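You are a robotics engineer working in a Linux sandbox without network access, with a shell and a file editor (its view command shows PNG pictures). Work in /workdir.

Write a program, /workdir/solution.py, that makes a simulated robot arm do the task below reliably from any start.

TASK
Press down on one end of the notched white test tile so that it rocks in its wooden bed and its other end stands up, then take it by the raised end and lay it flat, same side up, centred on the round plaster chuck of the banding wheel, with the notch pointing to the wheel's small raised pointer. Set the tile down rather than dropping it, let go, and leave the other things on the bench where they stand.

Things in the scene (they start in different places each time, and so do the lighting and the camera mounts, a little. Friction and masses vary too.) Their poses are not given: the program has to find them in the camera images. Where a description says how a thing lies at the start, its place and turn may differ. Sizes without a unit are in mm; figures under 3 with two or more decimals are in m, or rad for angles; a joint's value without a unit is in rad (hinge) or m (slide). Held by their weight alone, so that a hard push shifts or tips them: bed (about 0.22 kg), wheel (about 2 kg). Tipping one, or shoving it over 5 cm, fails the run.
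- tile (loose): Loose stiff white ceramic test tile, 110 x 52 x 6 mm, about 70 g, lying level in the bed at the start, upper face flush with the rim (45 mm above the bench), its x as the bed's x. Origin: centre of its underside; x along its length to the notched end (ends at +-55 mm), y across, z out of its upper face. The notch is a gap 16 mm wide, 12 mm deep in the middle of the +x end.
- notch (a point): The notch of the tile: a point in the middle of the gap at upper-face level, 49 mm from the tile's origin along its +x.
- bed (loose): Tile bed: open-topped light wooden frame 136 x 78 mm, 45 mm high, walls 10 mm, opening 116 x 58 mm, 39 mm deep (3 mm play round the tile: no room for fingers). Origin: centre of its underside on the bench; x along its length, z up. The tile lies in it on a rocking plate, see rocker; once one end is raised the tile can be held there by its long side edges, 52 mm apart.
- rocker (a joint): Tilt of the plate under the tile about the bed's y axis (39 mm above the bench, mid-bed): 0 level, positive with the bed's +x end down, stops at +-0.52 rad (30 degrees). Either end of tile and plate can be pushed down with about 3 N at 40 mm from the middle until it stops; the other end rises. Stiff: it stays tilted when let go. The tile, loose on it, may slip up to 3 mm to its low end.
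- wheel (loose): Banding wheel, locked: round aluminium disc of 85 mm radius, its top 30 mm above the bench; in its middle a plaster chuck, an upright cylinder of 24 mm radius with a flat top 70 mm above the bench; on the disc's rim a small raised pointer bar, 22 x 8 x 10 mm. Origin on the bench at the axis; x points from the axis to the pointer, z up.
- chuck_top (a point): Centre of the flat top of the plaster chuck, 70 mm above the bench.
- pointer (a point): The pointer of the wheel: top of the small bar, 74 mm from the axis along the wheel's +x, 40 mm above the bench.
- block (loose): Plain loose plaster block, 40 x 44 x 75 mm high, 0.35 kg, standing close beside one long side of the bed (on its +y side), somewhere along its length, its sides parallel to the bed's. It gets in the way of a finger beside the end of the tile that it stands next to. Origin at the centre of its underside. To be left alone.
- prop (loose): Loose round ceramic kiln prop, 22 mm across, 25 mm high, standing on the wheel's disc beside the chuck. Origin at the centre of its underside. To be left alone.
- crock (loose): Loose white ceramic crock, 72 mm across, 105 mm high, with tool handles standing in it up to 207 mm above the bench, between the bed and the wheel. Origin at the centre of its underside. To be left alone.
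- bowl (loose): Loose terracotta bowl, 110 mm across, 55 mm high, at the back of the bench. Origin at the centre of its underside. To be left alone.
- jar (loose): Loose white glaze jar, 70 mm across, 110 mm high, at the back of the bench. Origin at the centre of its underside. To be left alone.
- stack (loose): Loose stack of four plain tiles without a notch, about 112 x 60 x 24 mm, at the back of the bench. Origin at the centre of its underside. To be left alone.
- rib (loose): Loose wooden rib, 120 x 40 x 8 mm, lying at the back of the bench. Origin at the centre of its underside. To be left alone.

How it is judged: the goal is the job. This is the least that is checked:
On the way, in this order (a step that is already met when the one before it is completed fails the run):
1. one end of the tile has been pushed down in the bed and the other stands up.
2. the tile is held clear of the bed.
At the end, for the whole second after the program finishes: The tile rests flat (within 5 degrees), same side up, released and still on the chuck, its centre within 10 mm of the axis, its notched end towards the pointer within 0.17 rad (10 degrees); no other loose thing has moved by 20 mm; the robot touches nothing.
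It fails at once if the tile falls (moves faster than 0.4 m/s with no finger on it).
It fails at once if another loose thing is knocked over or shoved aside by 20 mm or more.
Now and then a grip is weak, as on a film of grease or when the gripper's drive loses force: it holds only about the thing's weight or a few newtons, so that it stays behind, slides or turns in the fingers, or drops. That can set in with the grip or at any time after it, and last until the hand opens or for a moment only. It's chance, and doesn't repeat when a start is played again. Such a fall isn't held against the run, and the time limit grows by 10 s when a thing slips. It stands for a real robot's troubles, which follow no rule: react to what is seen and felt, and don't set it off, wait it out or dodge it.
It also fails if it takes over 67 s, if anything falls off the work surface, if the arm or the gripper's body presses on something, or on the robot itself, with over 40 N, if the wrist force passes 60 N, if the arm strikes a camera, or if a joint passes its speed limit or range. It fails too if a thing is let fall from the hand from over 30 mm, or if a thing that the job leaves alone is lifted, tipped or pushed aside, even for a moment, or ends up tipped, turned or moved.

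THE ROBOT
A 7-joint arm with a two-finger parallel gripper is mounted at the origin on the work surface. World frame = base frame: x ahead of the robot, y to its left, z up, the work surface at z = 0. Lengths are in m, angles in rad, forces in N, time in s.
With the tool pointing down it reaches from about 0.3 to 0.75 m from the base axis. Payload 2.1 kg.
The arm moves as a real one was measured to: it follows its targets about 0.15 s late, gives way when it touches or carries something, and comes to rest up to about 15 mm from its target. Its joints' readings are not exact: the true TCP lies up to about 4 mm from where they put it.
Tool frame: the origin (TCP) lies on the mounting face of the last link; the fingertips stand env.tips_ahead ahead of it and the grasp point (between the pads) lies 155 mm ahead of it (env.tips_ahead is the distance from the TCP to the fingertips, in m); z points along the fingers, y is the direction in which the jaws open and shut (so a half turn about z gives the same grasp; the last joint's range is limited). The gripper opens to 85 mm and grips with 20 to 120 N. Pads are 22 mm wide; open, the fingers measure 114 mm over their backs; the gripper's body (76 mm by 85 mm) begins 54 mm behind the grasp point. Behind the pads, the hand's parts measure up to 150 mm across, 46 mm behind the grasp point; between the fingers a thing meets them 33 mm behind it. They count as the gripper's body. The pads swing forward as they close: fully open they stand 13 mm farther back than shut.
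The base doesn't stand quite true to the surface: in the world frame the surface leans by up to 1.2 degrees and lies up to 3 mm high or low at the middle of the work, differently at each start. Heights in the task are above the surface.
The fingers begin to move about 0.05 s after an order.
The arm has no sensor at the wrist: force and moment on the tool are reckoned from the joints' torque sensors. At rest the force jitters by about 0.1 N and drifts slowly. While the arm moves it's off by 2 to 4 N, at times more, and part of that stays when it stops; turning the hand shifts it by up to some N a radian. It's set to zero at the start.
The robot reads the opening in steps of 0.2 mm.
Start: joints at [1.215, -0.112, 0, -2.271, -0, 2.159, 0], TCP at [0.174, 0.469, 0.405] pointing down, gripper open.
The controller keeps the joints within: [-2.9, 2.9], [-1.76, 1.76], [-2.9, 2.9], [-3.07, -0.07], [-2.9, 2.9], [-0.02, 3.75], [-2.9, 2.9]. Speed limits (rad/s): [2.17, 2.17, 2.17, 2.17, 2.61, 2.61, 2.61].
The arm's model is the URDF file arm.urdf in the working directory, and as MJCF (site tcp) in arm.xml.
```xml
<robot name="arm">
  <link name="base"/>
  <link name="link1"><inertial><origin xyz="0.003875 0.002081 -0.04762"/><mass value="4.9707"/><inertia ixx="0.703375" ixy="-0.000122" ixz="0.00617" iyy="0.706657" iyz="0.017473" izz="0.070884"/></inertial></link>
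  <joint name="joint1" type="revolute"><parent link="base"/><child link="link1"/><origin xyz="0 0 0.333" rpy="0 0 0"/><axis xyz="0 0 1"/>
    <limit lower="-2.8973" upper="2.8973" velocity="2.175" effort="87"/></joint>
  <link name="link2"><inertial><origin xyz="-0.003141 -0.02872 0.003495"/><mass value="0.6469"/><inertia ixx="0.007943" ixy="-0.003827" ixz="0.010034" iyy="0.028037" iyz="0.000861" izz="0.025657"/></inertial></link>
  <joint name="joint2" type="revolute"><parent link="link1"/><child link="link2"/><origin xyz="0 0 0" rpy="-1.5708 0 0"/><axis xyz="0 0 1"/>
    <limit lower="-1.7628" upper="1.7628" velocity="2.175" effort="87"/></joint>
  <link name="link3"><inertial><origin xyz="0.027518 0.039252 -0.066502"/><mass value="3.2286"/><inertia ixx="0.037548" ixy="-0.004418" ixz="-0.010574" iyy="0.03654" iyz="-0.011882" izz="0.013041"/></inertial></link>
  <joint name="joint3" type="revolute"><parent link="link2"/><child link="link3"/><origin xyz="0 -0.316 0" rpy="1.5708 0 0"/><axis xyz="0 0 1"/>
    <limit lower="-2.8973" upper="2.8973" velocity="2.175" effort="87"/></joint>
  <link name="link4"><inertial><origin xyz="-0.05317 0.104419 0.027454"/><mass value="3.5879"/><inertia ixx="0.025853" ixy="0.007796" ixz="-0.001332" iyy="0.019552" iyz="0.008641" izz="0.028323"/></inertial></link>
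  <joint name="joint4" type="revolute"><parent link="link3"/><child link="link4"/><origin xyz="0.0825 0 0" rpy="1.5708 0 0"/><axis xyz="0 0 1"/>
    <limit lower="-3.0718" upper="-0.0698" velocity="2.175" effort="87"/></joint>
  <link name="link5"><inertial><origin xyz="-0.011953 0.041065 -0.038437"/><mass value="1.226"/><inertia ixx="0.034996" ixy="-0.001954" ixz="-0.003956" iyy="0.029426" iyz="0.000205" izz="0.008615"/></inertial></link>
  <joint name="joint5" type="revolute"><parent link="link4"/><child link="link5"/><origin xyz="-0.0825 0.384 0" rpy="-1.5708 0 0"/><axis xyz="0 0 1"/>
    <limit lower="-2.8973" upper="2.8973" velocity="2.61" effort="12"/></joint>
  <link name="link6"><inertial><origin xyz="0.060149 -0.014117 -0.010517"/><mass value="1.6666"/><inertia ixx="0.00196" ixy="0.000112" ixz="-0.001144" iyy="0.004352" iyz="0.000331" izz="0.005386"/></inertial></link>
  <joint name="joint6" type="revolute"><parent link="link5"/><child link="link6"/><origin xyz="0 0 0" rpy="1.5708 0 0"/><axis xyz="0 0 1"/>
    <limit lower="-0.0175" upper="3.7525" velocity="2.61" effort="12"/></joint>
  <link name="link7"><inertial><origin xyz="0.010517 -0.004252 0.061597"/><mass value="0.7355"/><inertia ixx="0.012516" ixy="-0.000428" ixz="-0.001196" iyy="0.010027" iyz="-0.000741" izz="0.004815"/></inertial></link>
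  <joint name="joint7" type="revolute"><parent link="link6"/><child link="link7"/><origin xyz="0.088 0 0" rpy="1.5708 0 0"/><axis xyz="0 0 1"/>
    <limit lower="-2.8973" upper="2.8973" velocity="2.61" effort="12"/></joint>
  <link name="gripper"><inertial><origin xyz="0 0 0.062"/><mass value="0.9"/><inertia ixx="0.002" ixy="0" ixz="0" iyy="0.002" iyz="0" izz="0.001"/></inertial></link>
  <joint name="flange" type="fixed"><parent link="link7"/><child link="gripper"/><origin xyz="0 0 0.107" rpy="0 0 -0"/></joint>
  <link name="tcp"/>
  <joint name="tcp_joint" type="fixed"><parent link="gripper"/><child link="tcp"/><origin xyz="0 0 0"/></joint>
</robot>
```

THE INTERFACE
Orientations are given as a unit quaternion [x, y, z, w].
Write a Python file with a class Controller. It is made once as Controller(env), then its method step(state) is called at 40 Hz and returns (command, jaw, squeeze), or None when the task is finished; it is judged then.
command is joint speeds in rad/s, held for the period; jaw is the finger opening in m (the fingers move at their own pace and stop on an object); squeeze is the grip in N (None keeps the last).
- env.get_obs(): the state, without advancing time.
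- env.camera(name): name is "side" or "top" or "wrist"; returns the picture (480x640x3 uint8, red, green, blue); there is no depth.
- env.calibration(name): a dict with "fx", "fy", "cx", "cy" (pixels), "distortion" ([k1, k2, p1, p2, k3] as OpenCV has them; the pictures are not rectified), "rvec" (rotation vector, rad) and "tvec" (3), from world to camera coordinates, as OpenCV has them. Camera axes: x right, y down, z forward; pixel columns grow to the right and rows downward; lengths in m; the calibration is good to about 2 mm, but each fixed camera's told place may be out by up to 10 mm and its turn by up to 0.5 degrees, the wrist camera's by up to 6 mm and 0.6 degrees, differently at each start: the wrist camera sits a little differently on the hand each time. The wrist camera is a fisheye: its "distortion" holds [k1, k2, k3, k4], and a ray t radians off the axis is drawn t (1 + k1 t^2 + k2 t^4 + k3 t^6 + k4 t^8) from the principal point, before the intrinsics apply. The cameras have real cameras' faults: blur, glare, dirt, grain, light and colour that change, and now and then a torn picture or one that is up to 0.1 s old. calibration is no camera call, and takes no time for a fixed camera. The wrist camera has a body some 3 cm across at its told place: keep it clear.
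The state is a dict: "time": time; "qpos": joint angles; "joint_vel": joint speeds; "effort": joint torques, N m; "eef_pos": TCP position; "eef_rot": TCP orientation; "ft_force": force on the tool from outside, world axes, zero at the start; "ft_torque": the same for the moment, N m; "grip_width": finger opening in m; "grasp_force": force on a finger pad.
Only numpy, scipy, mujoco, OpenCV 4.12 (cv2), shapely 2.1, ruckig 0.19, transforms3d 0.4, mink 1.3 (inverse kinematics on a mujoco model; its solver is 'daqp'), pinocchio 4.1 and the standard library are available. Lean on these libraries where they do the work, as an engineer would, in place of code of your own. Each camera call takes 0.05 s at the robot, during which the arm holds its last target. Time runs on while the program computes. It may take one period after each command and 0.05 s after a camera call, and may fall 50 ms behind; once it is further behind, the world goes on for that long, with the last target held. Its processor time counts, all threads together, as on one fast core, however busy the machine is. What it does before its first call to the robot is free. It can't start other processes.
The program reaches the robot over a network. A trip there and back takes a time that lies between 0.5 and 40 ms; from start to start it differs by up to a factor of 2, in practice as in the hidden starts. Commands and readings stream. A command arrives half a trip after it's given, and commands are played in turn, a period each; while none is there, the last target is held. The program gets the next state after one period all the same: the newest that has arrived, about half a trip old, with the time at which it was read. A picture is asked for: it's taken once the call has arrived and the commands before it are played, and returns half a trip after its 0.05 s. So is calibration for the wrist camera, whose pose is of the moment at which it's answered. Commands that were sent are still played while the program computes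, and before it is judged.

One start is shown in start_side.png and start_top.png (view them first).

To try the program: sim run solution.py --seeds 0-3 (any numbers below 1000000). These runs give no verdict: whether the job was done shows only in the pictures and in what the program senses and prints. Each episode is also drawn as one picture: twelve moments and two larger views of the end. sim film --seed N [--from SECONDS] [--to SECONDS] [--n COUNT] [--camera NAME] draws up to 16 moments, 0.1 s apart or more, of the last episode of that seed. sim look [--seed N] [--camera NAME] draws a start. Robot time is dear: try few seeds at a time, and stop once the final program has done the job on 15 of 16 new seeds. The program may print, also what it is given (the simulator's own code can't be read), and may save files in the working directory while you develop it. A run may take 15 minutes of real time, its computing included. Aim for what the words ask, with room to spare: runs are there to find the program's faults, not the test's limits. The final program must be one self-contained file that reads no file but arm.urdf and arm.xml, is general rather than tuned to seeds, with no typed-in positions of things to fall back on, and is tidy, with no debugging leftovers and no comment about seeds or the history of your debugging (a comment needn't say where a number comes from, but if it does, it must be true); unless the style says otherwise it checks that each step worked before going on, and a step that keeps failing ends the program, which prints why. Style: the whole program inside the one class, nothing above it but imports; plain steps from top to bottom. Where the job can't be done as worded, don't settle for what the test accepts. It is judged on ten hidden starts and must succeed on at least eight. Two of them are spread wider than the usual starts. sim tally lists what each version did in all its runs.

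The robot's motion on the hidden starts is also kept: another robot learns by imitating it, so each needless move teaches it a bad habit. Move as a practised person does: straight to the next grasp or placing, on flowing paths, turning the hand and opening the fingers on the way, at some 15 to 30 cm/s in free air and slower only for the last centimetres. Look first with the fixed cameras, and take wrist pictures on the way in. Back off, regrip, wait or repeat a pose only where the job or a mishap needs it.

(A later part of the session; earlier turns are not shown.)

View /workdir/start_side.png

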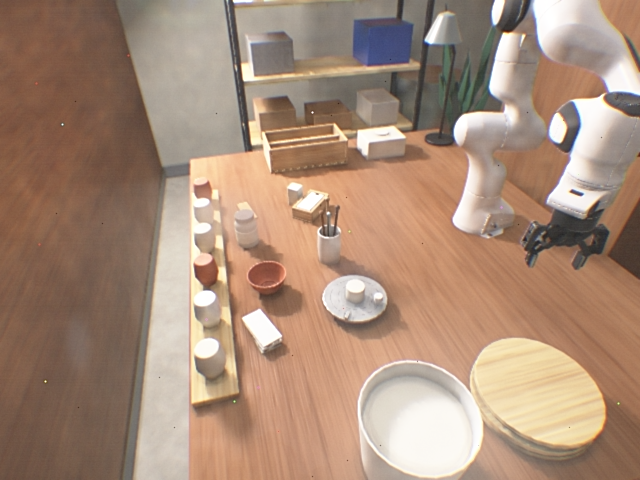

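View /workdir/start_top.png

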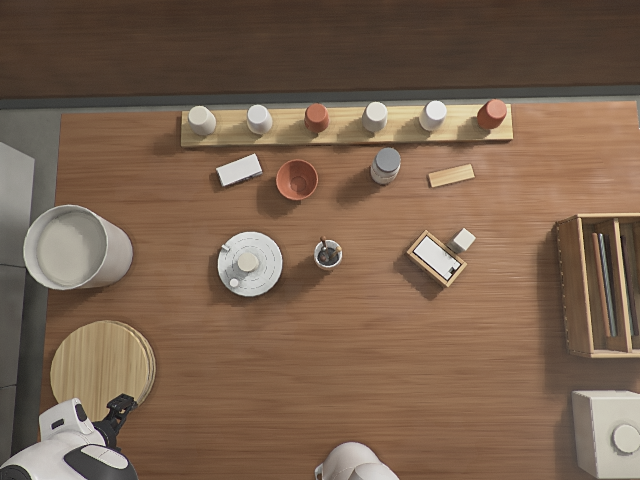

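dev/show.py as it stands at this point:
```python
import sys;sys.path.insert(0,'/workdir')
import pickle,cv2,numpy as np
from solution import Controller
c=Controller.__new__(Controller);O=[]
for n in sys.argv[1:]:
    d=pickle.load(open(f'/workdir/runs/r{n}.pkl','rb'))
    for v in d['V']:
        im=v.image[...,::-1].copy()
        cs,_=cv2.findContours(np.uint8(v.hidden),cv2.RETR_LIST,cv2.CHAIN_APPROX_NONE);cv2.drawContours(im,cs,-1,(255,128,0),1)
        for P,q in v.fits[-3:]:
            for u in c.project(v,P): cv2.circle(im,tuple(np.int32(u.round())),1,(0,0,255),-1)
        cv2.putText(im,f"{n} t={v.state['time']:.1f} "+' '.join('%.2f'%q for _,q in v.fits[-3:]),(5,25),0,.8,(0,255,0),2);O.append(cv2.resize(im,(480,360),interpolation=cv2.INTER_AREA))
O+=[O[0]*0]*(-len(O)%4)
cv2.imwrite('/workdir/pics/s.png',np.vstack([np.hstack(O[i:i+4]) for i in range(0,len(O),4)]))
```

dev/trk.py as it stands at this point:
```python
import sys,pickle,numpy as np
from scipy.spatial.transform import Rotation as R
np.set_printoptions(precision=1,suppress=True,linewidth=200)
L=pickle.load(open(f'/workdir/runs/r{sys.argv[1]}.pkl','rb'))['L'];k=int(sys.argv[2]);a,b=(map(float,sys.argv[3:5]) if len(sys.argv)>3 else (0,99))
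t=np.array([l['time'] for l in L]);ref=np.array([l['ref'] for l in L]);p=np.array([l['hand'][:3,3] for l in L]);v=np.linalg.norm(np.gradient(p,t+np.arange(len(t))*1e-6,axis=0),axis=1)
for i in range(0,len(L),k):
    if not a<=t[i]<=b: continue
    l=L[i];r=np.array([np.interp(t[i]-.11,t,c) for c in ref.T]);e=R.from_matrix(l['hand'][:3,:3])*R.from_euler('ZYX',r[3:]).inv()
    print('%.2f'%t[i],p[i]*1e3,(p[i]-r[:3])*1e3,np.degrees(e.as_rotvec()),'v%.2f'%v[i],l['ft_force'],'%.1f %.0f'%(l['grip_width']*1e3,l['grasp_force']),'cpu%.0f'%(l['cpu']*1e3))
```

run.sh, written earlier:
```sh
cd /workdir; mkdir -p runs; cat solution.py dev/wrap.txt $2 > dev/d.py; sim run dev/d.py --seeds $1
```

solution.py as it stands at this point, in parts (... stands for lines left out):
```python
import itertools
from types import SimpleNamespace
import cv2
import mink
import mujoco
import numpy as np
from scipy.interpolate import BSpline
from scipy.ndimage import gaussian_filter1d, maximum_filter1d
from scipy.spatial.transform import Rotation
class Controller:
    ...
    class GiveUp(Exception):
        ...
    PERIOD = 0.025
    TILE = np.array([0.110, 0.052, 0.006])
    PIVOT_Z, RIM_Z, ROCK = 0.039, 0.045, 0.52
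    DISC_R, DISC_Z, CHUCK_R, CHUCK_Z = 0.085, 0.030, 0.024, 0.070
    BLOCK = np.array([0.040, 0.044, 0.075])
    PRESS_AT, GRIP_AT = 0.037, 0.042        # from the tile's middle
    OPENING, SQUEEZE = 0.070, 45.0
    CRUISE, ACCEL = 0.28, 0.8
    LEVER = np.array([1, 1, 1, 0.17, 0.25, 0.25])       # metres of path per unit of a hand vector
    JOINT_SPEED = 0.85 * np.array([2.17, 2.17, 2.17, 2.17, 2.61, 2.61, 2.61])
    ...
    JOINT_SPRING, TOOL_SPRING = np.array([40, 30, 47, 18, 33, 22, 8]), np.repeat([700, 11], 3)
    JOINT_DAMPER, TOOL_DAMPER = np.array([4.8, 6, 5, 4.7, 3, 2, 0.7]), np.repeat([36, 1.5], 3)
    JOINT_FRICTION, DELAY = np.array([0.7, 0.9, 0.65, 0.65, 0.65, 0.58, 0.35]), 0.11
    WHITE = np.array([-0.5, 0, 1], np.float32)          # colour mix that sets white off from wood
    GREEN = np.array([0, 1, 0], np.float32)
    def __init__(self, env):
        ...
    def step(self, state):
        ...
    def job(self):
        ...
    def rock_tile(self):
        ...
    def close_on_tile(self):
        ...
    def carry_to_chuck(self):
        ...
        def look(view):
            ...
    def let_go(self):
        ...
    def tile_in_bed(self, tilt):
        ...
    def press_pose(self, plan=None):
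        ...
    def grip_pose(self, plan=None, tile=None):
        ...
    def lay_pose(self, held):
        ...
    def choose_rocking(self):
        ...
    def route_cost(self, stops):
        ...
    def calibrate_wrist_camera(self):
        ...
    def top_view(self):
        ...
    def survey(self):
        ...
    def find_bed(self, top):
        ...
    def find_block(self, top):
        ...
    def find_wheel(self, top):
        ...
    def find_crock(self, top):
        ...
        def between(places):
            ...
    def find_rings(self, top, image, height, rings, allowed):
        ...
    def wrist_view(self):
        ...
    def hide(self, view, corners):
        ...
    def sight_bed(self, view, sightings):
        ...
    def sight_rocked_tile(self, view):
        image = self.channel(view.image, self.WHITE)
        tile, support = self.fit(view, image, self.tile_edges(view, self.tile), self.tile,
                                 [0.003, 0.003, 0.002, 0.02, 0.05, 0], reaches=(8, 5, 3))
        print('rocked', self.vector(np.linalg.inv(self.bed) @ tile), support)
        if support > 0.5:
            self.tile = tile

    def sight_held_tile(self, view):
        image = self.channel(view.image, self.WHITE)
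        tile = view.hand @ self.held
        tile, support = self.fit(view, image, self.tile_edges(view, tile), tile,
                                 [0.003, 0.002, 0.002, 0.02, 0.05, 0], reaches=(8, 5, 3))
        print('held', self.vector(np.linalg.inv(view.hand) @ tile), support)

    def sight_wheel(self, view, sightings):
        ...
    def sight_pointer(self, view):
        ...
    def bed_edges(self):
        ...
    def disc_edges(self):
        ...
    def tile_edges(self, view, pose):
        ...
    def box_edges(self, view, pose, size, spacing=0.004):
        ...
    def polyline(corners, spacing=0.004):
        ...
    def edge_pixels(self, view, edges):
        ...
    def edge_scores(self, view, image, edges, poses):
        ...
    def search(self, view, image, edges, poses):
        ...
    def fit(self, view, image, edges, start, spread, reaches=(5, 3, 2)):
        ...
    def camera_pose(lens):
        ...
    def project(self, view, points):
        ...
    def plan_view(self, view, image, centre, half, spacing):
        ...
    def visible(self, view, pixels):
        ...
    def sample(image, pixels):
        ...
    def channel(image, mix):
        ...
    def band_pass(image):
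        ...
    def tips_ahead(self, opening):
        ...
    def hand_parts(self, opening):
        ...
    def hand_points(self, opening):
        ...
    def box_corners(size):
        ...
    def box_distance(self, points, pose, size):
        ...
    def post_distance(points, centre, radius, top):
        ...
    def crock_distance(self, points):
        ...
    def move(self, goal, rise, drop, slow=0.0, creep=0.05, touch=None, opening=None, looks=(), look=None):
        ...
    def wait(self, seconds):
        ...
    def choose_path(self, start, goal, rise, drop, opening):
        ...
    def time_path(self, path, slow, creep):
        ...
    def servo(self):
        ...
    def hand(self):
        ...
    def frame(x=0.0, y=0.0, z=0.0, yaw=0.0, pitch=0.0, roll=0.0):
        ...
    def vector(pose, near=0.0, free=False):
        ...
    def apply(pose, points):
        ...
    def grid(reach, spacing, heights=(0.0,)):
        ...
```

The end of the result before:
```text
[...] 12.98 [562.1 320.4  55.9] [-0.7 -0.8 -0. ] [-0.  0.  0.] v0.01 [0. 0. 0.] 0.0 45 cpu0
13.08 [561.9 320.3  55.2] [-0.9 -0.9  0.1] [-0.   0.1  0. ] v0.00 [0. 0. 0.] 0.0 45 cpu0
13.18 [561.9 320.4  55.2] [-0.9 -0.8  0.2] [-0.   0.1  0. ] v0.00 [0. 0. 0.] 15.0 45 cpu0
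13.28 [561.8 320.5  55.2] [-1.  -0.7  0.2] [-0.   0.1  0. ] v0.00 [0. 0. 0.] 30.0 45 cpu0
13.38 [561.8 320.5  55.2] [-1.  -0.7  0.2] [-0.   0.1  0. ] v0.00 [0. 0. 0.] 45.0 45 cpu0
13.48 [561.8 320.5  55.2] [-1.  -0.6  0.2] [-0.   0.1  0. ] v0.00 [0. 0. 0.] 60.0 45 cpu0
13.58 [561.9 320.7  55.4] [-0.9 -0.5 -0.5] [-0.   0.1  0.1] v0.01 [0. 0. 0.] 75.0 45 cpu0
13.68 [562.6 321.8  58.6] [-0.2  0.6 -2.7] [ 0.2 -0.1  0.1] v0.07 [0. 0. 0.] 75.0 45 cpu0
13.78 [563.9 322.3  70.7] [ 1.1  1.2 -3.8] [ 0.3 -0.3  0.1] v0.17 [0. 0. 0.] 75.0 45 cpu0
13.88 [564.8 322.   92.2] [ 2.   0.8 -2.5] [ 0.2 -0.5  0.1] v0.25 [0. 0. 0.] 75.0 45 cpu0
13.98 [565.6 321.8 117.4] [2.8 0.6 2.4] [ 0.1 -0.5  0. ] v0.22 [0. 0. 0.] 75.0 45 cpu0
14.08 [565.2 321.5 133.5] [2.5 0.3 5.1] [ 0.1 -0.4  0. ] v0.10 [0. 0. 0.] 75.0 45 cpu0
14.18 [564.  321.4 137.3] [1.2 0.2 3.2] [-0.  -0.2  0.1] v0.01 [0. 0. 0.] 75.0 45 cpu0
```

```bash
cd /workdir; for i in 0 1 2 3; do OMP_NUM_THREADS=1 OPENBLAS_NUM_THREADS=1 python dev/bench.py "range($i,72,4)" > /tmp/b$i & done; wait; cat /tmp/b? | sort -n
```

```bash
cd /workdir; python - <<'E'
s=open('solution.py').read()
s=s.replace('''        tile, support = self.fit(view, image, self.tile_edges(view, self.tile), self.tile,
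                                 [0.003, 0.003, 0.002, 0.02, 0.05, 0], reaches=(8, 5, 3))''','''        edges = self.tile_edges(view, self.tile)
        start = self.search(view, image, edges, [self.tile @ self.frame(*shift) for shift in self.grid(0.007, 0.001)])
        tile, support = self.fit(view, image, edges, start, [0.003, 0.003, 0.002, 0.02, 0.05, 0])''')
s=s.replace('''        tile, support = self.fit(view, image, self.tile_edges(view, tile), tile,
                                 [0.003, 0.002, 0.002, 0.02, 0.05, 0], reaches=(8, 5, 3))''','''        edges = self.tile_edges(view, tile)
        start = self.search(view, image, edges, [tile @ self.frame(x) for x in np.arange(-0.008, 0.0081, 0.001)])
        tile, support = self.fit(view, image, edges, start, [0.003, 0.002, 0.002, 0.02, 0.05, 0])''')
open('solution.py','w').write(s)
E
sh dev/run.sh 0-1; python dev/show.py 1 2; python dev/trk.py 1 3 2.5 | cut -c1-120 | awk 'NR%1==0' | head -150
```

View /workdir/pics/s.png

```text
0 T13.0 err max 6.6 low 4.4 crock 53 block 16 q7 1.67 q3 0.04 q4 -2.27 -1.83 vmax 0.29 turn 2.9 cost 4.4 zmax 0.19
1 T14.2 err max 6.4 low 4.1 crock 61 block 16 q7 1.78 q3 0.04 q4 -2.73 -1.92 vmax 0.44 turn 4.5 cost 4.5 zmax 0.19
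2 T12.4 err max 5.3 low 4.3 crock 47 block 13 q7 0.67 q3 0.04 q4 -2.67 -1.93 vmax 0.44 turn 0.9 cost 0.9 zmax 0.19
3 T15.0 err max 9.4 low 6.7 crock 41 block 10 q7 2.74 q3 0.26 q4 -2.74 -1.55 vmax 0.70 turn 3.4 cost 5.7 zmax 0.28
4 T12.2 err max 7.7 low 4.3 crock 50 block 16 q7 1.11 q3 0.03 q4 -2.47 -2.11 vmax 0.32 turn 1.4 cost 1.4 zmax 0.19
5 T14.1 err max 6.4 low 6.3 crock 41 block 16 q7 2.49 q3 0.08 q4 -2.76 -1.60 vmax 0.60 turn 2.2 cost 2.2 zmax 0.21
6 T12.8 err max 5.2 low 4.0 crock 9 block 17 q7 2.18 q3 0.04 q4 -2.45 -1.53 vmax 0.47 turn 1.4 cost 6.0 zmax 0.25
7 T14.8 err max 9.0 low 7.2 crock 38 block 7 q7 1.99 q3 0.08 q4 -2.66 -1.55 vmax 0.55 turn 2.8 cost 3.6 zmax 0.28
8 T13.0 err max 6.4 low 4.9 crock 62 block 16 q7 1.75 q3 0.05 q4 -2.42 -1.50 vmax 0.44 turn 3.2 cost 3.2 zmax 0.19
9 T14.0 err max 6.4 low 6.4 crock 39 block 16 q7 2.47 q3 0.07 q4 -2.44 -1.49 vmax 0.33 turn 1.4 cost 2.9 zmax 0.33
10 T15.2 err max 7.0 low 5.0 crock 0 block 11 q7 2.69 q3 0.17 q4 -2.42 -1.61 vmax 0.71 turn 7.9 cost 10.9 zmax 0.19
11 T12.9 err max 6.3 low 6.0 crock 42 block 14 q7 1.99 q3 0.07 q4 -2.64 -1.72 vmax 0.48 turn 1.6 cost 3.1 zmax 0.19
12 T14.0 err max 7.6 low 6.6 crock 58 block 15 q7 1.46 q3 0.07 q4 -2.83 -1.97 vmax 0.45 turn 0.5 cost 2.0 zmax 0.19
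13 T13.7 err max 7.1 low 6.3 crock 44 block 7 q7 2.26 q3 0.08 q4 -2.79 -1.58 vmax 0.59 turn 2.1 cost 3.0 zmax 0.28
14 T14.3 err max 6.4 low 5.2 crock 39 block 16 q7 1.89 q3 0.04 q4 -2.67 -1.70 vmax 0.31 turn 3.0 cost 3.0 zmax 0.30
15 T12.3 err max 8.3 low 4.9 crock 57 block 13 q7 2.11 q3 0.04 q4 -2.49 -2.22 vmax 0.65 turn 2.9 cost 2.9 zmax 0.19
16 T14.0 err max 7.4 low 6.3 crock 84 block 16 q7 2.74 q3 0.21 q4 -2.81 -2.22 vmax 0.81 turn 4.1 cost 5.2 zmax 0.19
17 T13.1 err max 6.7 low 5.9 crock 32 block 16 q7 1.63 q3 0.09 q4 -2.81 -2.24 vmax 0.63 turn 3.6 cost 5.2 zmax 0.19
18 T14.4 err max 24.0 low 6.2 crock 25 block 16 q7 2.12 q3 0.09 q4 -2.87 -1.58 vmax 0.87 turn 3.9 cost 8.5 zmax 0.31
19 T15.1 err max 7.2 low 5.0 crock 46 block 12 q7 2.37 q3 0.04 q4 -2.61 -1.99 vmax 0.48 turn 7.1 cost 8.6 zmax 0.23
20 T15.0 err max 6.2 low 5.9 crock 61 block 10 q7 2.20 q3 0.06 q4 -2.75 -2.11 vmax 0.36 turn 4.1 cost 4.1 zmax 0.19
21 T12.4 err max 9.0 low 7.2 crock 58 block 16 q7 1.68 q3 0.09 q4 -2.80 -1.79 vmax 0.61 turn 0.8 cost 2.3 zmax 0.19
22 T13.9 err max 7.2 low 4.9 crock 37 block 14 q7 1.54 q3 0.07 q4 -2.58 -1.74 vmax 0.37 turn 1.4 cost 1.4 zmax 0.28
23 T13.0 err max 10.0 low 9.9 crock 51 block 13 q7 2.39 q3 0.03 q4 -2.27 -1.25 vmax 0.50 turn 1.2 cost 3.6 zmax 0.19
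24 T13.5 err max 27.5 low 6.6 crock 33 block 15 q7 2.82 q3 0.25 q4 -2.80 -2.27 vmax 0.87 turn 3.9 cost 7.8 zmax 0.20
25 T14.4 err max 9.0 low 6.5 crock -1 block 10 q7 2.23 q3 0.06 q4 -2.32 -1.15 vmax 0.50 turn 4.8 cost 9.9 zmax 0.33
26 T13.6 err max 6.7 low 6.6 crock 35 block 2 q7 2.58 q3 0.10 q4 -2.73 -2.01 vmax 0.85 turn 6.0 cost 10.3 zmax 0.19
27 T13.1 err max 5.9 low 3.7 crock 51 block 16 q7 2.34 q3 0.05 q4 -2.50 -1.50 vmax 0.57 turn 1.6 cost 1.6 zmax 0.19
28 T12.4 err max 7.5 low 6.3 crock 47 block 16 q7 0.35 q3 0.04 q4 -2.62 -2.10 vmax 0.34 turn 1.6 cost 3.1 zmax 0.28
29 T13.4 err max 7.3 low 5.5 crock 86 block 16 q7 1.88 q3 0.06 q4 -2.61 -2.27 vmax 0.47 turn 3.5 cost 5.0 zmax 0.19
30 T12.6 err max 6.0 low 3.9 crock -15 block 13 q7 1.38 q3 0.05 q4 -2.67 -2.27 vmax 0.41 turn 3.6 cost 31.4 zmax 0.25
31 T12.9 err max 8.5 low 5.1 crock 64 block 14 q7 1.94 q3 0.06 q4 -2.72 -2.27 vmax 0.79 turn 3.2 cost 3.2 zmax 0.19
32 T15.0 err max 6.6 low 4.4 crock 32 block 16 q7 2.58 q3 0.06 q4 -2.64 -1.53 vmax 0.85 turn 4.8 cost 5.1 zmax 0.19
33 T14.6 err max 8.2 low 4.0 crock 33 block 11 q7 1.55 q3 0.06 q4 -2.58 -1.41 vmax 0.63 turn 4.6 cost 4.9 zmax 0.19
34 T14.1 err max 5.7 low 5.4 crock 33 block 11 q7 2.66 q3 0.14 q4 -2.53 -1.56 vmax 0.49 turn 5.0 cost 6.9 zmax 0.38
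35 T15.0 err max 5.9 low 4.9 crock 69 block 16 q7 1.63 q3 0.08 q4 -2.84 -1.75 vmax 0.53 turn 1.8 cost 3.3 zmax 0.19
36 T13.9 err max 5.4 low 5.4 crock 35 block 13 q7 2.54 q3 0.05 q4 -2.39 -1.41 vmax 0.66 turn 4.7 cost 5.2 zmax 0.21
37 T15.0 err max 6.5 low 6.5 crock 45 block 16 q7 1.13 q3 0.05 q4 -2.71 -2.07 vmax 0.40 turn 5.2 cost 6.7 zmax 0.19
38 T13.9 err max 6.6 low 3.4 crock 22 block 10 q7 2.63 q3 0.09 q4 -2.37 -1.74 vmax 0.41 turn 4.4 cost 5.7 zmax 0.30
39 T14.2 err max 6.2 low 4.1 crock -26 block 11 q7 2.33 q3 0.12 q4 -2.41 -1.43 vmax 0.51 turn 1.3 cost 27.0 zmax 0.35
40 T14.1 err max 6.1 low 4.7 crock 55 block 13 q7 2.09 q3 0.06 q4 -2.57 -1.84 vmax 0.34 turn 2.6 cost 4.1 zmax 0.19
41 T13.0 err max 6.7 low 6.6 crock 66 block 8 q7 1.89 q3 0.04 q4 -2.27 -1.33 vmax 0.39 turn 2.1 cost 3.0 zmax 0.19
42 T12.5 err max 7.1 low 6.8 crock 56 block 16 q7 2.56 q3 0.07 q4 -2.59 -1.87 vmax 0.46 turn 0.4 cost 1.9 zmax 0.19
43 T14.4 err max 5.7 low 4.6 crock 35 block 16 q7 2.12 q3 0.04 q4 -2.36 -1.37 vmax 0.41 turn 4.5 cost 4.5 zmax 0.38
44 T12.4 err max 19.1 low 6.8 crock 10 block 16 q7 2.22 q3 0.13 q4 -2.82 -2.27 vmax 0.86 turn 3.7 cost 7.8 zmax 0.19
45 T13.1 err max 5.0 low 5.0 crock 19 block 8 q7 1.87 q3 0.03 q4 -2.51 -1.60 vmax 0.45 turn 3.7 cost 3.8 zmax 0.38
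46 T12.7 err max 6.9 low 6.3 crock 54 block 16 q7 1.85 q3 0.04 q4 -2.29 -1.62 vmax 0.34 turn 1.4 cost 1.4 zmax 0.19
47 T12.7 err max 9.2 low 7.4 crock 39 block 16 q7 0.74 q3 0.05 q4 -2.48 -1.34 vmax 0.64 turn 2.1 cost 2.1 zmax 0.19
48 T12.3 err max 6.4 low 6.3 crock 52 block 8 q7 1.34 q3 0.05 q4 -2.76 -1.85 vmax 0.52 turn 1.1 cost 1.3 zmax 0.19
49 T13.9 err max 13.5 low 7.4 crock 46 block 16 q7 2.69 q3 0.20 q4 -2.72 -1.24 vmax 0.65 turn 4.5 cost 7.3 zmax 0.19
50 T13.3 err max 7.0 low 4.4 crock 49 block 16 q7 2.63 q3 0.09 q4 -2.31 -1.52 vmax 0.54 turn 4.3 cost 4.4 zmax 0.25
51 T14.6 err max 6.6 low 3.9 crock 77 block 16 q7 2.31 q3 0.07 q4 -2.76 -2.03 vmax 0.86 turn 3.3 cost 3.3 zmax 0.19
52 T13.2 err max 6.9 low 5.3 crock 48 block 16 q7 0.58 q3 0.06 q4 -2.78 -2.17 vmax 0.45 turn 1.3 cost 2.8 zmax 0.19
53 T13.8 err max 6.6 low 4.7 crock -19 block 14 q7 1.66 q3 0.04 q4 -2.62 -1.92 vmax 0.40 turn 3.1 cost 26.1 zmax 0.33
54 T14.5 err max 12.9 low 5.9 crock 53 block 16 q7 2.52 q3 0.06 q4 -2.76 -1.94 vmax 0.85 turn 3.6 cost 5.7 zmax 0.19
55 T14.3 err max 9.2 low 8.2 crock 43 block 10 q7 1.94 q3 0.09 q4 -2.43 -1.63 vmax 0.60 turn 1.9 cost 3.7 zmax 0.28
56 T12.7 err max 10.1 low 4.5 crock 34 block 16 q7 1.40 q3 0.04 q4 -2.61 -1.82 vmax 0.46 turn 0.4 cost 0.4 zmax 0.19
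57 T13.8 err max 5.9 low 5.9 crock 23 block 13 q7 2.17 q3 0.09 q4 -2.83 -1.89 vmax 0.70 turn 4.6 cost 6.4 zmax 0.19
58 T13.7 err max 7.7 low 6.1 crock 33 block 8 q7 2.04 q3 0.07 q4 -2.78 -1.73 vmax 0.52 turn 0.5 cost 2.6 zmax 0.19
59 T14.5 err max 8.4 low 5.6 crock 41 block 6 q7 1.79 q3 0.04 q4 -2.61 -1.70 vmax 0.54 turn 5.7 cost 7.8 zmax 0.26
60 T14.0 err max 6.2 low 3.0 crock 36 block 16 q7 0.43 q3 0.05 q4 -2.57 -1.58 vmax 0.40 turn 1.3 cost 1.3 zmax 0.28
61 T14.0 err max 10.0 low 6.7 crock 9 block 10 q7 2.55 q3 0.09 q4 -2.80 -1.45 vmax 0.63 turn 1.6 cost 3.5 zmax 0.19
62 T13.9 err max 8.2 low 7.4 crock 46 block 11 q7 2.20 q3 0.08 q4 -2.78 -1.82 vmax 0.64 turn 3.2 cost 4.7 zmax 0.19
63 T14.2 err max 6.9 low 4.4 crock 55 block 11 q7 1.62 q3 0.05 q4 -2.72 -2.25 vmax 0.62 turn 2.6 cost 2.6 zmax 0.19
64 T13.7 err max 5.1 low 5.1 crock 54 block 17 q7 1.26 q3 0.03 q4 -2.76 -1.79 vmax 0.46 turn 4.3 cost 4.3 zmax 0.19
65 T13.6 err max 7.4 low 5.9 crock 42 block 8 q7 1.89 q3 0.07 q4 -2.77 -1.13 vmax 0.60 turn 1.4 cost 2.3 zmax 0.21
66 T13.8 err max 8.2 low 7.1 crock 35 block 10 q7 1.78 q3 0.11 q4 -2.88 -2.27 vmax 0.70 turn 1.6 cost 3.4 zmax 0.19
67 T14.4 err max 5.3 low 4.7 crock 77 block 16 q7 2.57 q3 0.08 q4 -2.80 -1.99 vmax 0.47 turn 1.0 cost 1.0 zmax 0.19
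68 T12.3 err max 6.3 low 5.6 crock 68 block 8 q7 1.68 q3 0.08 q4 -2.91 -2.19 vmax 0.44 turn 1.0 cost 2.9 zmax 0.19
69 T12.2 err max 6.3 low 5.9 crock 3 block 11 q7 0.91 q3 0.03 q4 -2.53 -1.92 vmax 0.31 turn 2.1 cost 10.5 zmax 0.26
70 T12.6 err max 6.7 low 6.2 crock 51 block 16 q7 0.59 q3 0.03 q4 -2.30 -1.76 vmax 0.34 turn 1.7 cost 3.2 zmax 0.19
71 T13.2 err max 7.5 low 7.2 crock 41 block 16 q7 1.70 q3 0.03 q4 -2.28 -1.96 vmax 0.35 turn 3.1 cost 4.6 zmax 0.28
```

```text
seed 0: ran (13.96 s, 0.23 s of it while the program computed)
  peaks (forces smoothed over 0.04 s; joint_speed as a share of its limit): {'wrist_N': 6.49, 'joint_speed': 0.3}
  printed:
    bed [0.5147 0.2984 0.0079 3.2361 0.     0.    ] 0.8928571428571429
    bed [0.5131 0.2982 0.0086 3.2428 0.     0.    ] 0.8839285714285714
    bed [0.5115 0.3003 0.0067 3.2459 0.     0.    ] 0.8303571428571429
    press False [ 0.5528  0.3037  0.0367  0.0966 -0.012   0.0061] [0.5499 0.3022 0.033 ]
    rocked [-0.0049 -0.0026  0.0357 -0.005  -0.5308  0.0025] 0.9320388349514563
    rocked [-0.0049 -0.0021  0.0355 -0.0041 -0.5281  0.002 ] 0.9622641509433962
    grip 0.050622 46.49866282939911 [ 0.0394  0.0002 -0.004   3.1409 -0.2599 -0.0028]
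    held [ 0.0394 -0.0003 -0.0041 -3.1376 -0.2589 -0.001 ] 0.34951456310679613
    held [ 0.0393  0.     -0.004   3.1416 -0.2586 -0.    ] 0.1553398058252427
    held [ 0.0452 -0.0001 -0.0056 -3.1392 -0.2595 -0.0006] 0.34951456310679613
    wheel [ 0.5855 -0.3039 -0.0007  1.4312  0.      0.    ] 0.9883720930232558
       1.5009831567151233
    held [ 0.0452 -0.0001 -0.0055 -3.1385 -0.2602 -0.0008] 0.34951456310679613
    wheel [ 0.585  -0.306  -0.0023  1.501   0.      0.    ] 0.9801980198019802
       1.5009831567151233
    held [ 0.0453 -0.0002 -0.0056 -3.138  -0.2599 -0.0009] 0.34951456310679613
    wheel [ 0.5861 -0.3028 -0.0042  1.501   0.      0.    ] 0.9777777777777777
       1.5009831567151233
    lay True [ 0.5884 -0.2649  0.0656 -1.6396 -0.2613 -0.0008] [ 0.5883 -0.2649  0.0615]
    log 3 namespace(end=1, flip=3.141592653589793, press_lean=0, along=0.042, lean=0.26, bite=0.0105, cost=np.float64(4.425426723721216))
seed 1: ran (15.2 s, 0.28 s of it while the program computed)
  peaks (forces smoothed over 0.04 s; joint_speed as a share of its limit): {'wrist_N': 15.59, 'joint_speed': 0.42}
  printed:
    bed [ 0.4988 -0.1794  0.0052 -3.4634  0.      0.    ] 0.9903846153846154
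    bed [ 0.4992 -0.1805  0.0047 -3.4672  0.      0.    ] 1.0
    bed [ 0.4995 -0.1794  0.0031 -3.4741  0.      0.    ] 1.0
    press True [ 0.4642 -0.168   0.0339 -0.3214  0.0007 -0.0014] [ 0.4642 -0.1676  0.0298]
    rocked [ 0.0004 -0.0028  0.0376  0.001   0.4954  0.0005] 0.5252525252525253
    rocked [ 0.0067 -0.0037  0.0317  0.0091  0.5051  0.0043] 0.7878787878787878
    grip 0.050799 46.80552059900947 [-0.041  -0.0008 -0.0029 -3.1392  0.2588  0.0031]
    held [-0.0347 -0.0003 -0.0007 -3.1419  0.2634 -0.0001] 0.9827586206896551
    held [-0.0408 -0.0002 -0.0009 -3.1373  0.252   0.0011] 0.7432432432432432
    held [-0.0406 -0.     -0.001  -3.1385  0.2556  0.0008] 0.8783783783783784
    wheel [ 0.6029  0.308  -0.0037 -0.5585  0.      0.    ] 0.9692307692307692
       -0.5585053606381858
    held [-0.0407  0.     -0.0011  3.1421  0.2657  0.0001] 0.7432432432432432
    wheel [ 0.6024  0.3085 -0.0005 -0.5585  0.      0.    ] 0.9811320754716981
       -0.5585053606381853
    held [-0.0406  0.     -0.0012  3.1433  0.2615  0.0004] 0.8108108108108109
    wheel [ 0.6009  0.3081 -0.0015 -0.5585  0.      0.    ] 1.0
       -0.5585053606381853
    lay True [0.5685 0.3299 0.0627 2.5836 0.2592 0.0007] [0.5682 0.3295 0.0608]
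    log 2 namespace(end=-1, flip=3.141592653589793, press_lean=0, along=-0.042, lean=-0.26, bite=0.0105, cost=np.float64(4.464172628636192))
seed 0 drawn, picture: /workdir/pics/film_6_0.png
seed 1 drawn, picture: /workdir/pics/film_6_1.png
2 run
Traceback (most recent call last):
  File "/workdir/dev/show.py", line 6, in <module>
    d=pickle.load(open(f'/workdir/runs/r{n}.pkl','rb'))
                  ~~~~^^^^^^^^^^^^^^^^^^^^^^^^^^^^^^^^
FileNotFoundError: [Errno 2] No such file or directory: '/workdir/runs/r1.pkl'
Traceback (most recent call last):
  File "/workdir/dev/trk.py", line 4, in <module>
    L=pickle.load(open(f'/workdir/runs/r{sys.argv[1]}.pkl','rb'))['L'];k=int(sys.argv[2]);a,b=(map(float,sys.argv[3:5]) if len(sys.argv)>3 else (0,99))
                  ~~~~^^^^^^^^^^^^^^^^^^^^^^^^^^^^^^^^^^^^^^^^^^
FileNotFoundError: [Errno 2] No such file or directory: '/workdir/runs/r1.pkl'
```

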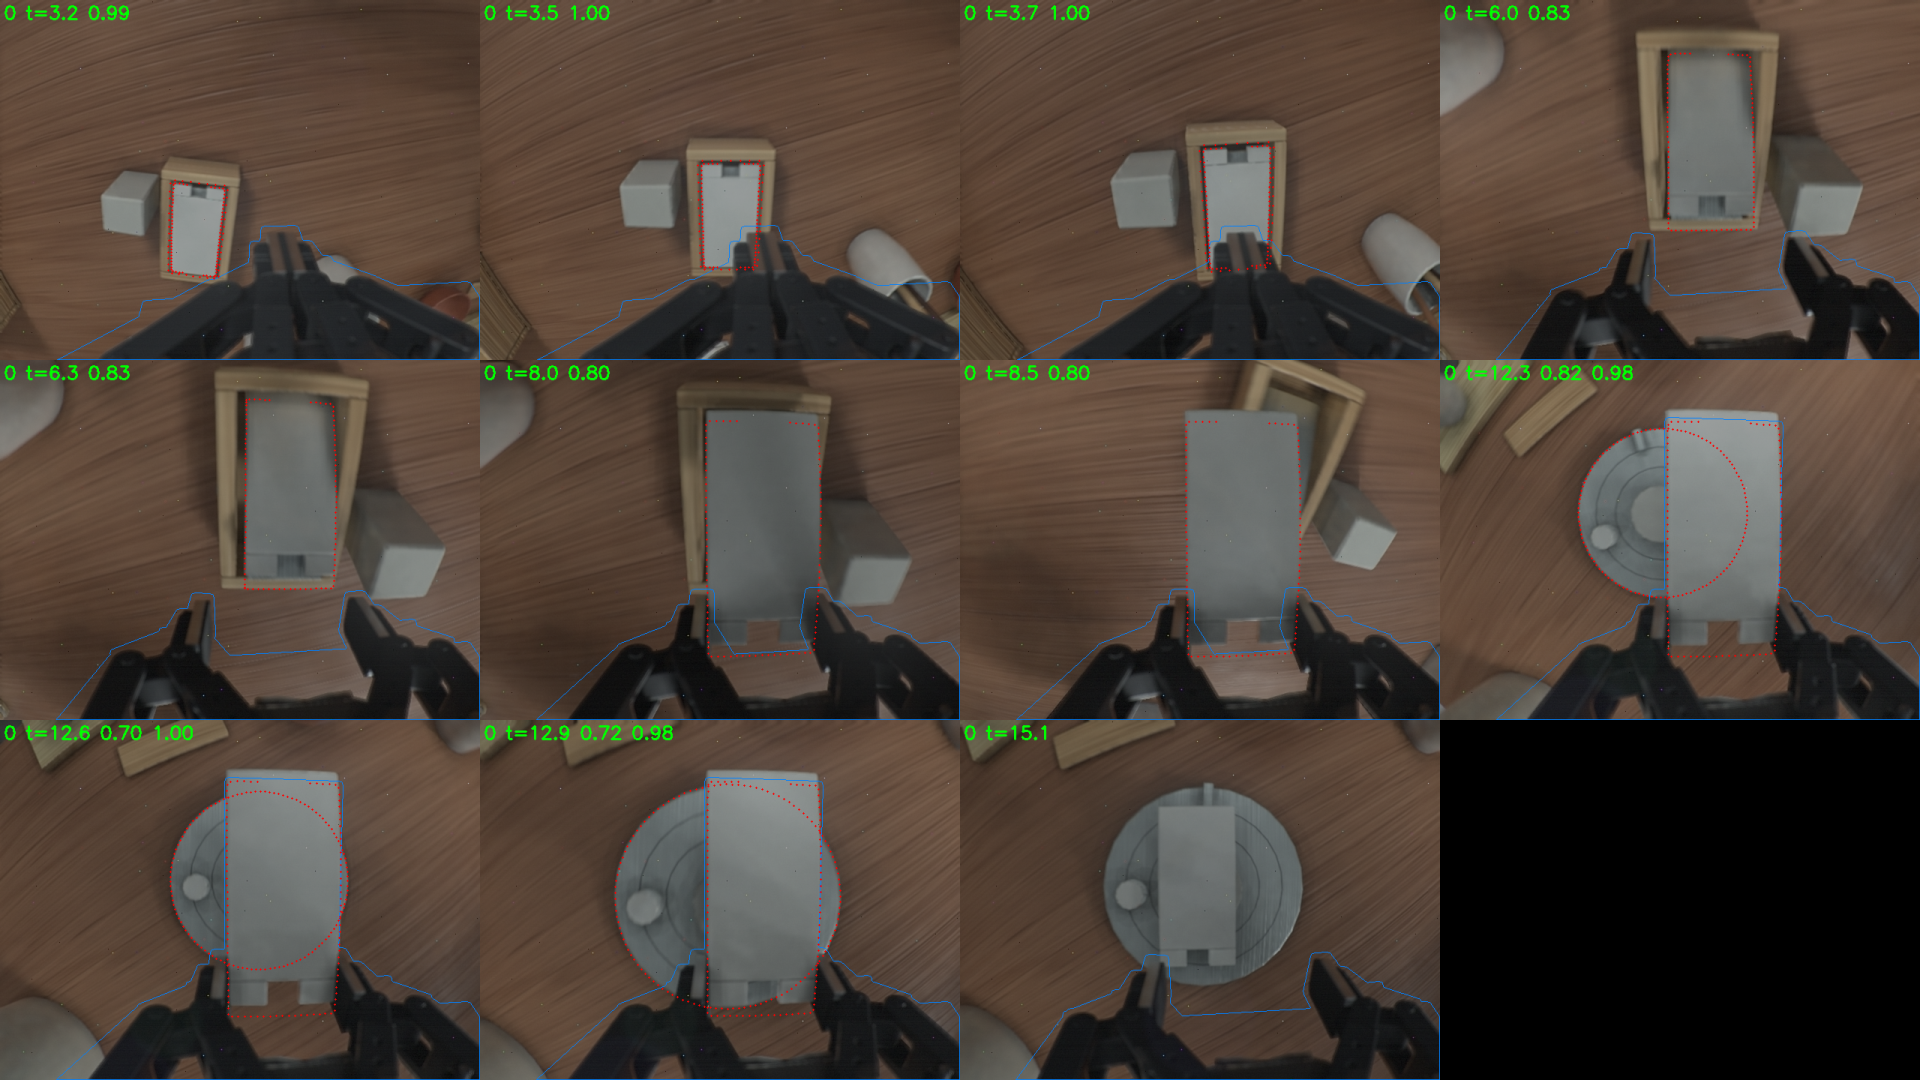

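```bash
cd /workdir; python dev/show.py 3 2; python dev/trk.py 3 3 2.0 | cut -c1-120
```

View /workdir/pics/s.png

View /workdir/pics/film_6_0.png

```text
Traceback (most recent call last):
  File "/workdir/dev/trk.py", line 4, in <module>
    L=pickle.load(open(f'/workdir/runs/r{sys.argv[1]}.pkl','rb'))['L'];k=int(sys.argv[2]);a,b=(map(float,sys.argv[3:5]) if len(sys.argv)>3 else (0,99))
                                                                                          ^^^
ValueError: not enough values to unpack (expected 2, got 1)
```

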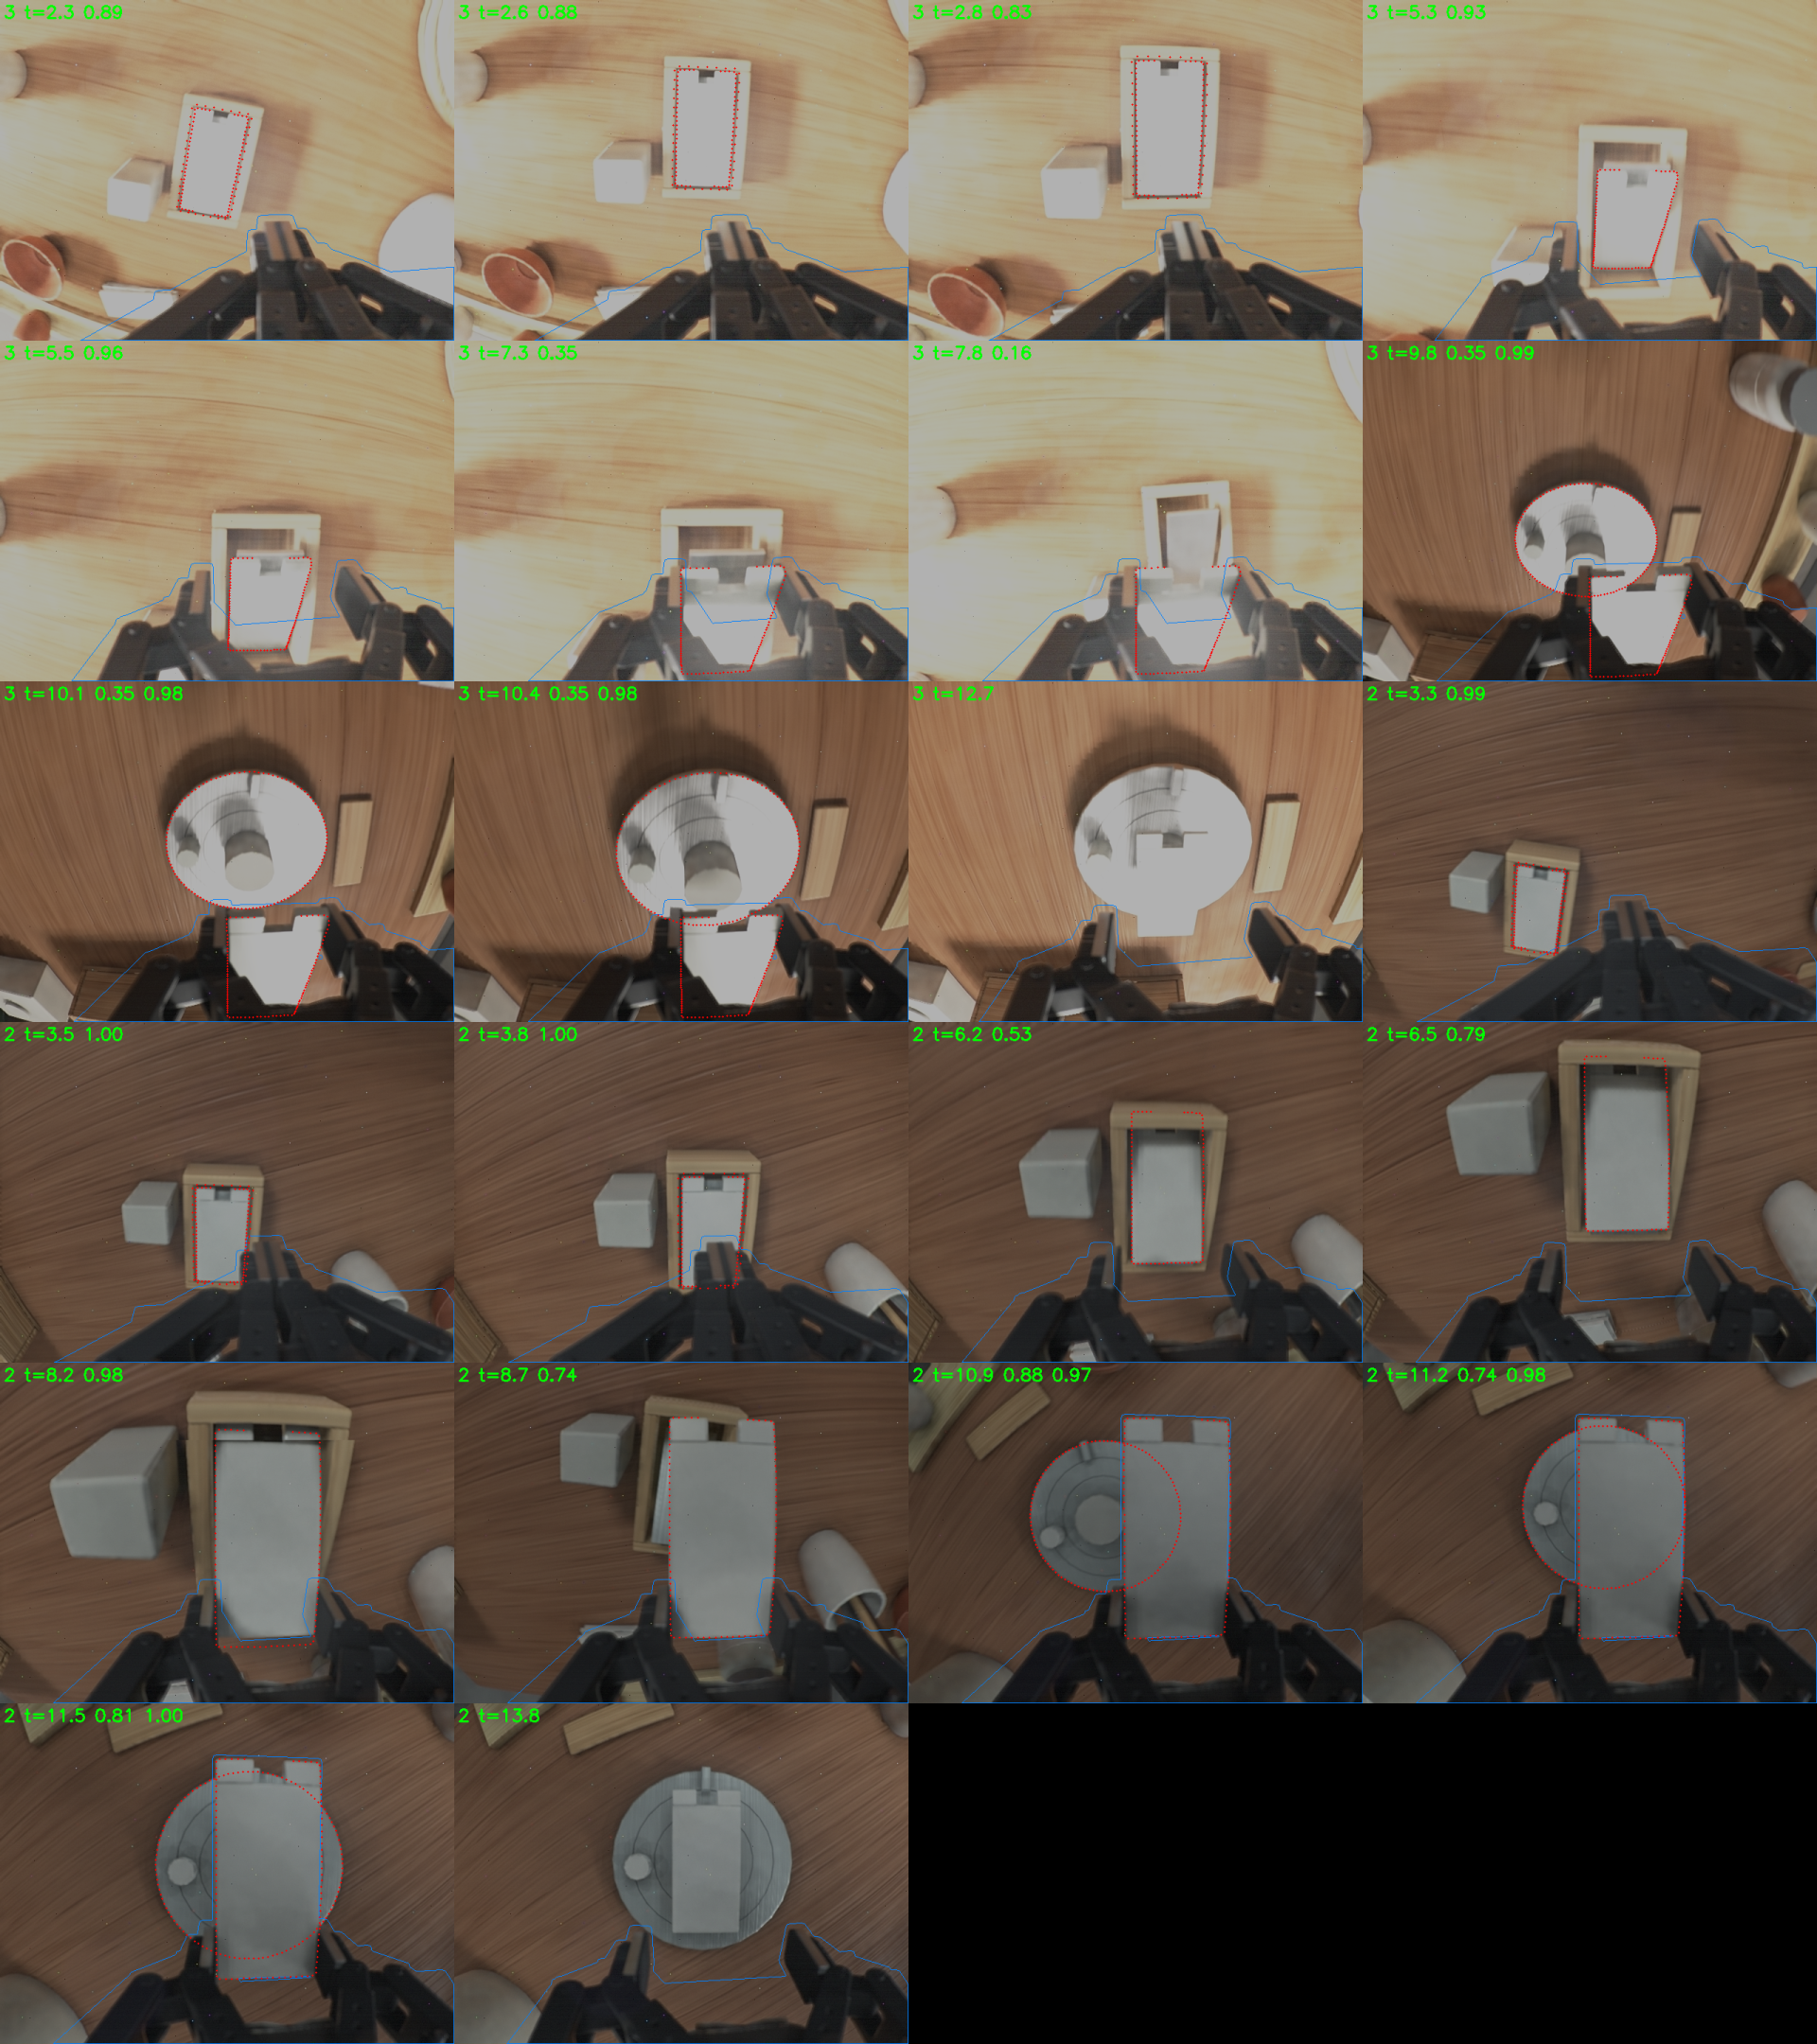

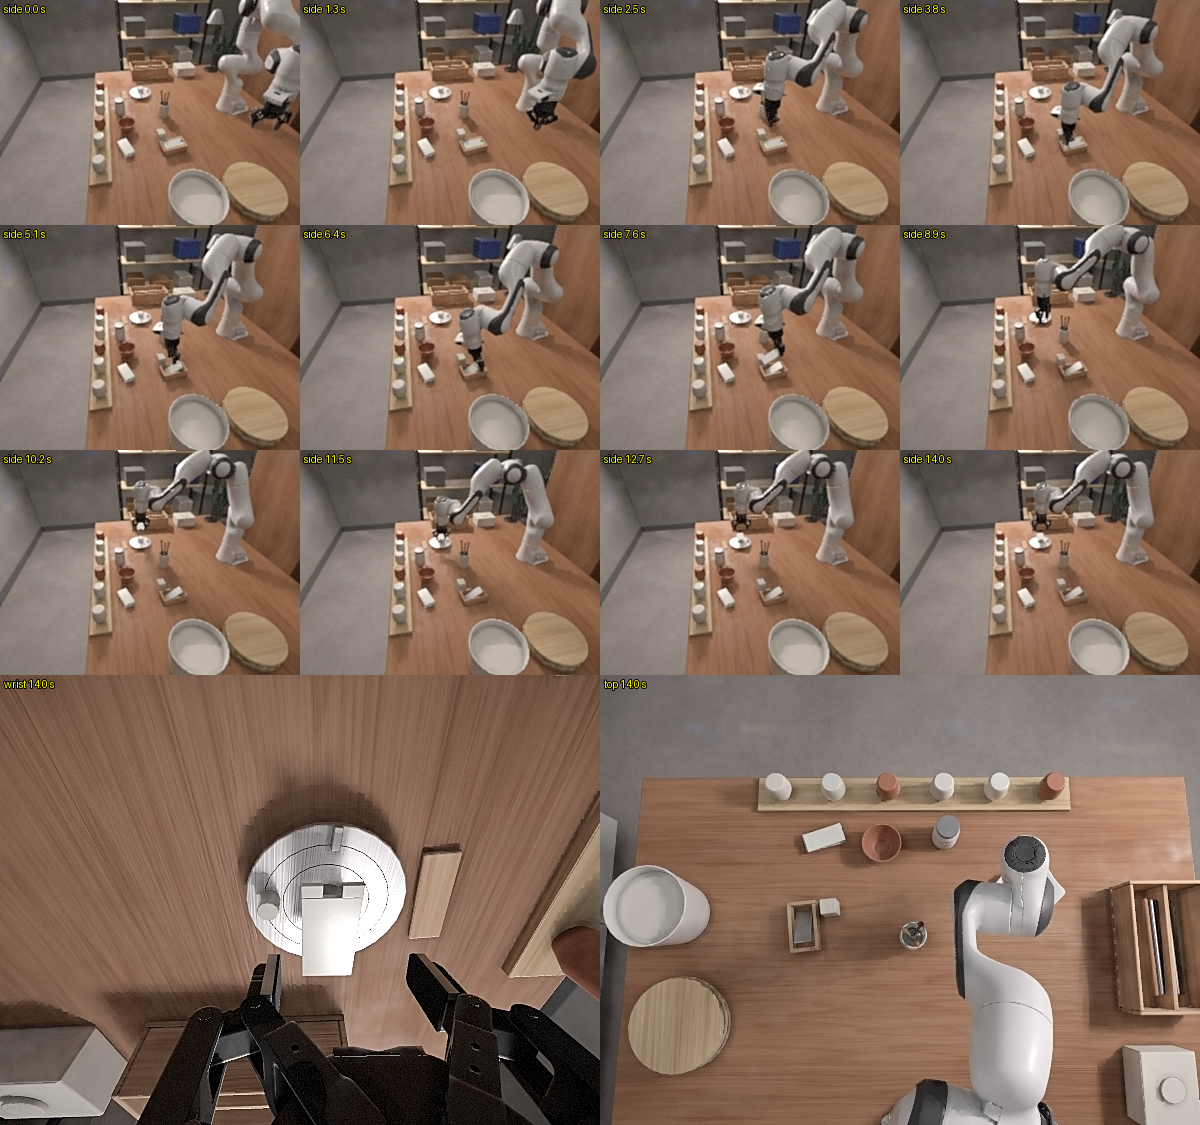

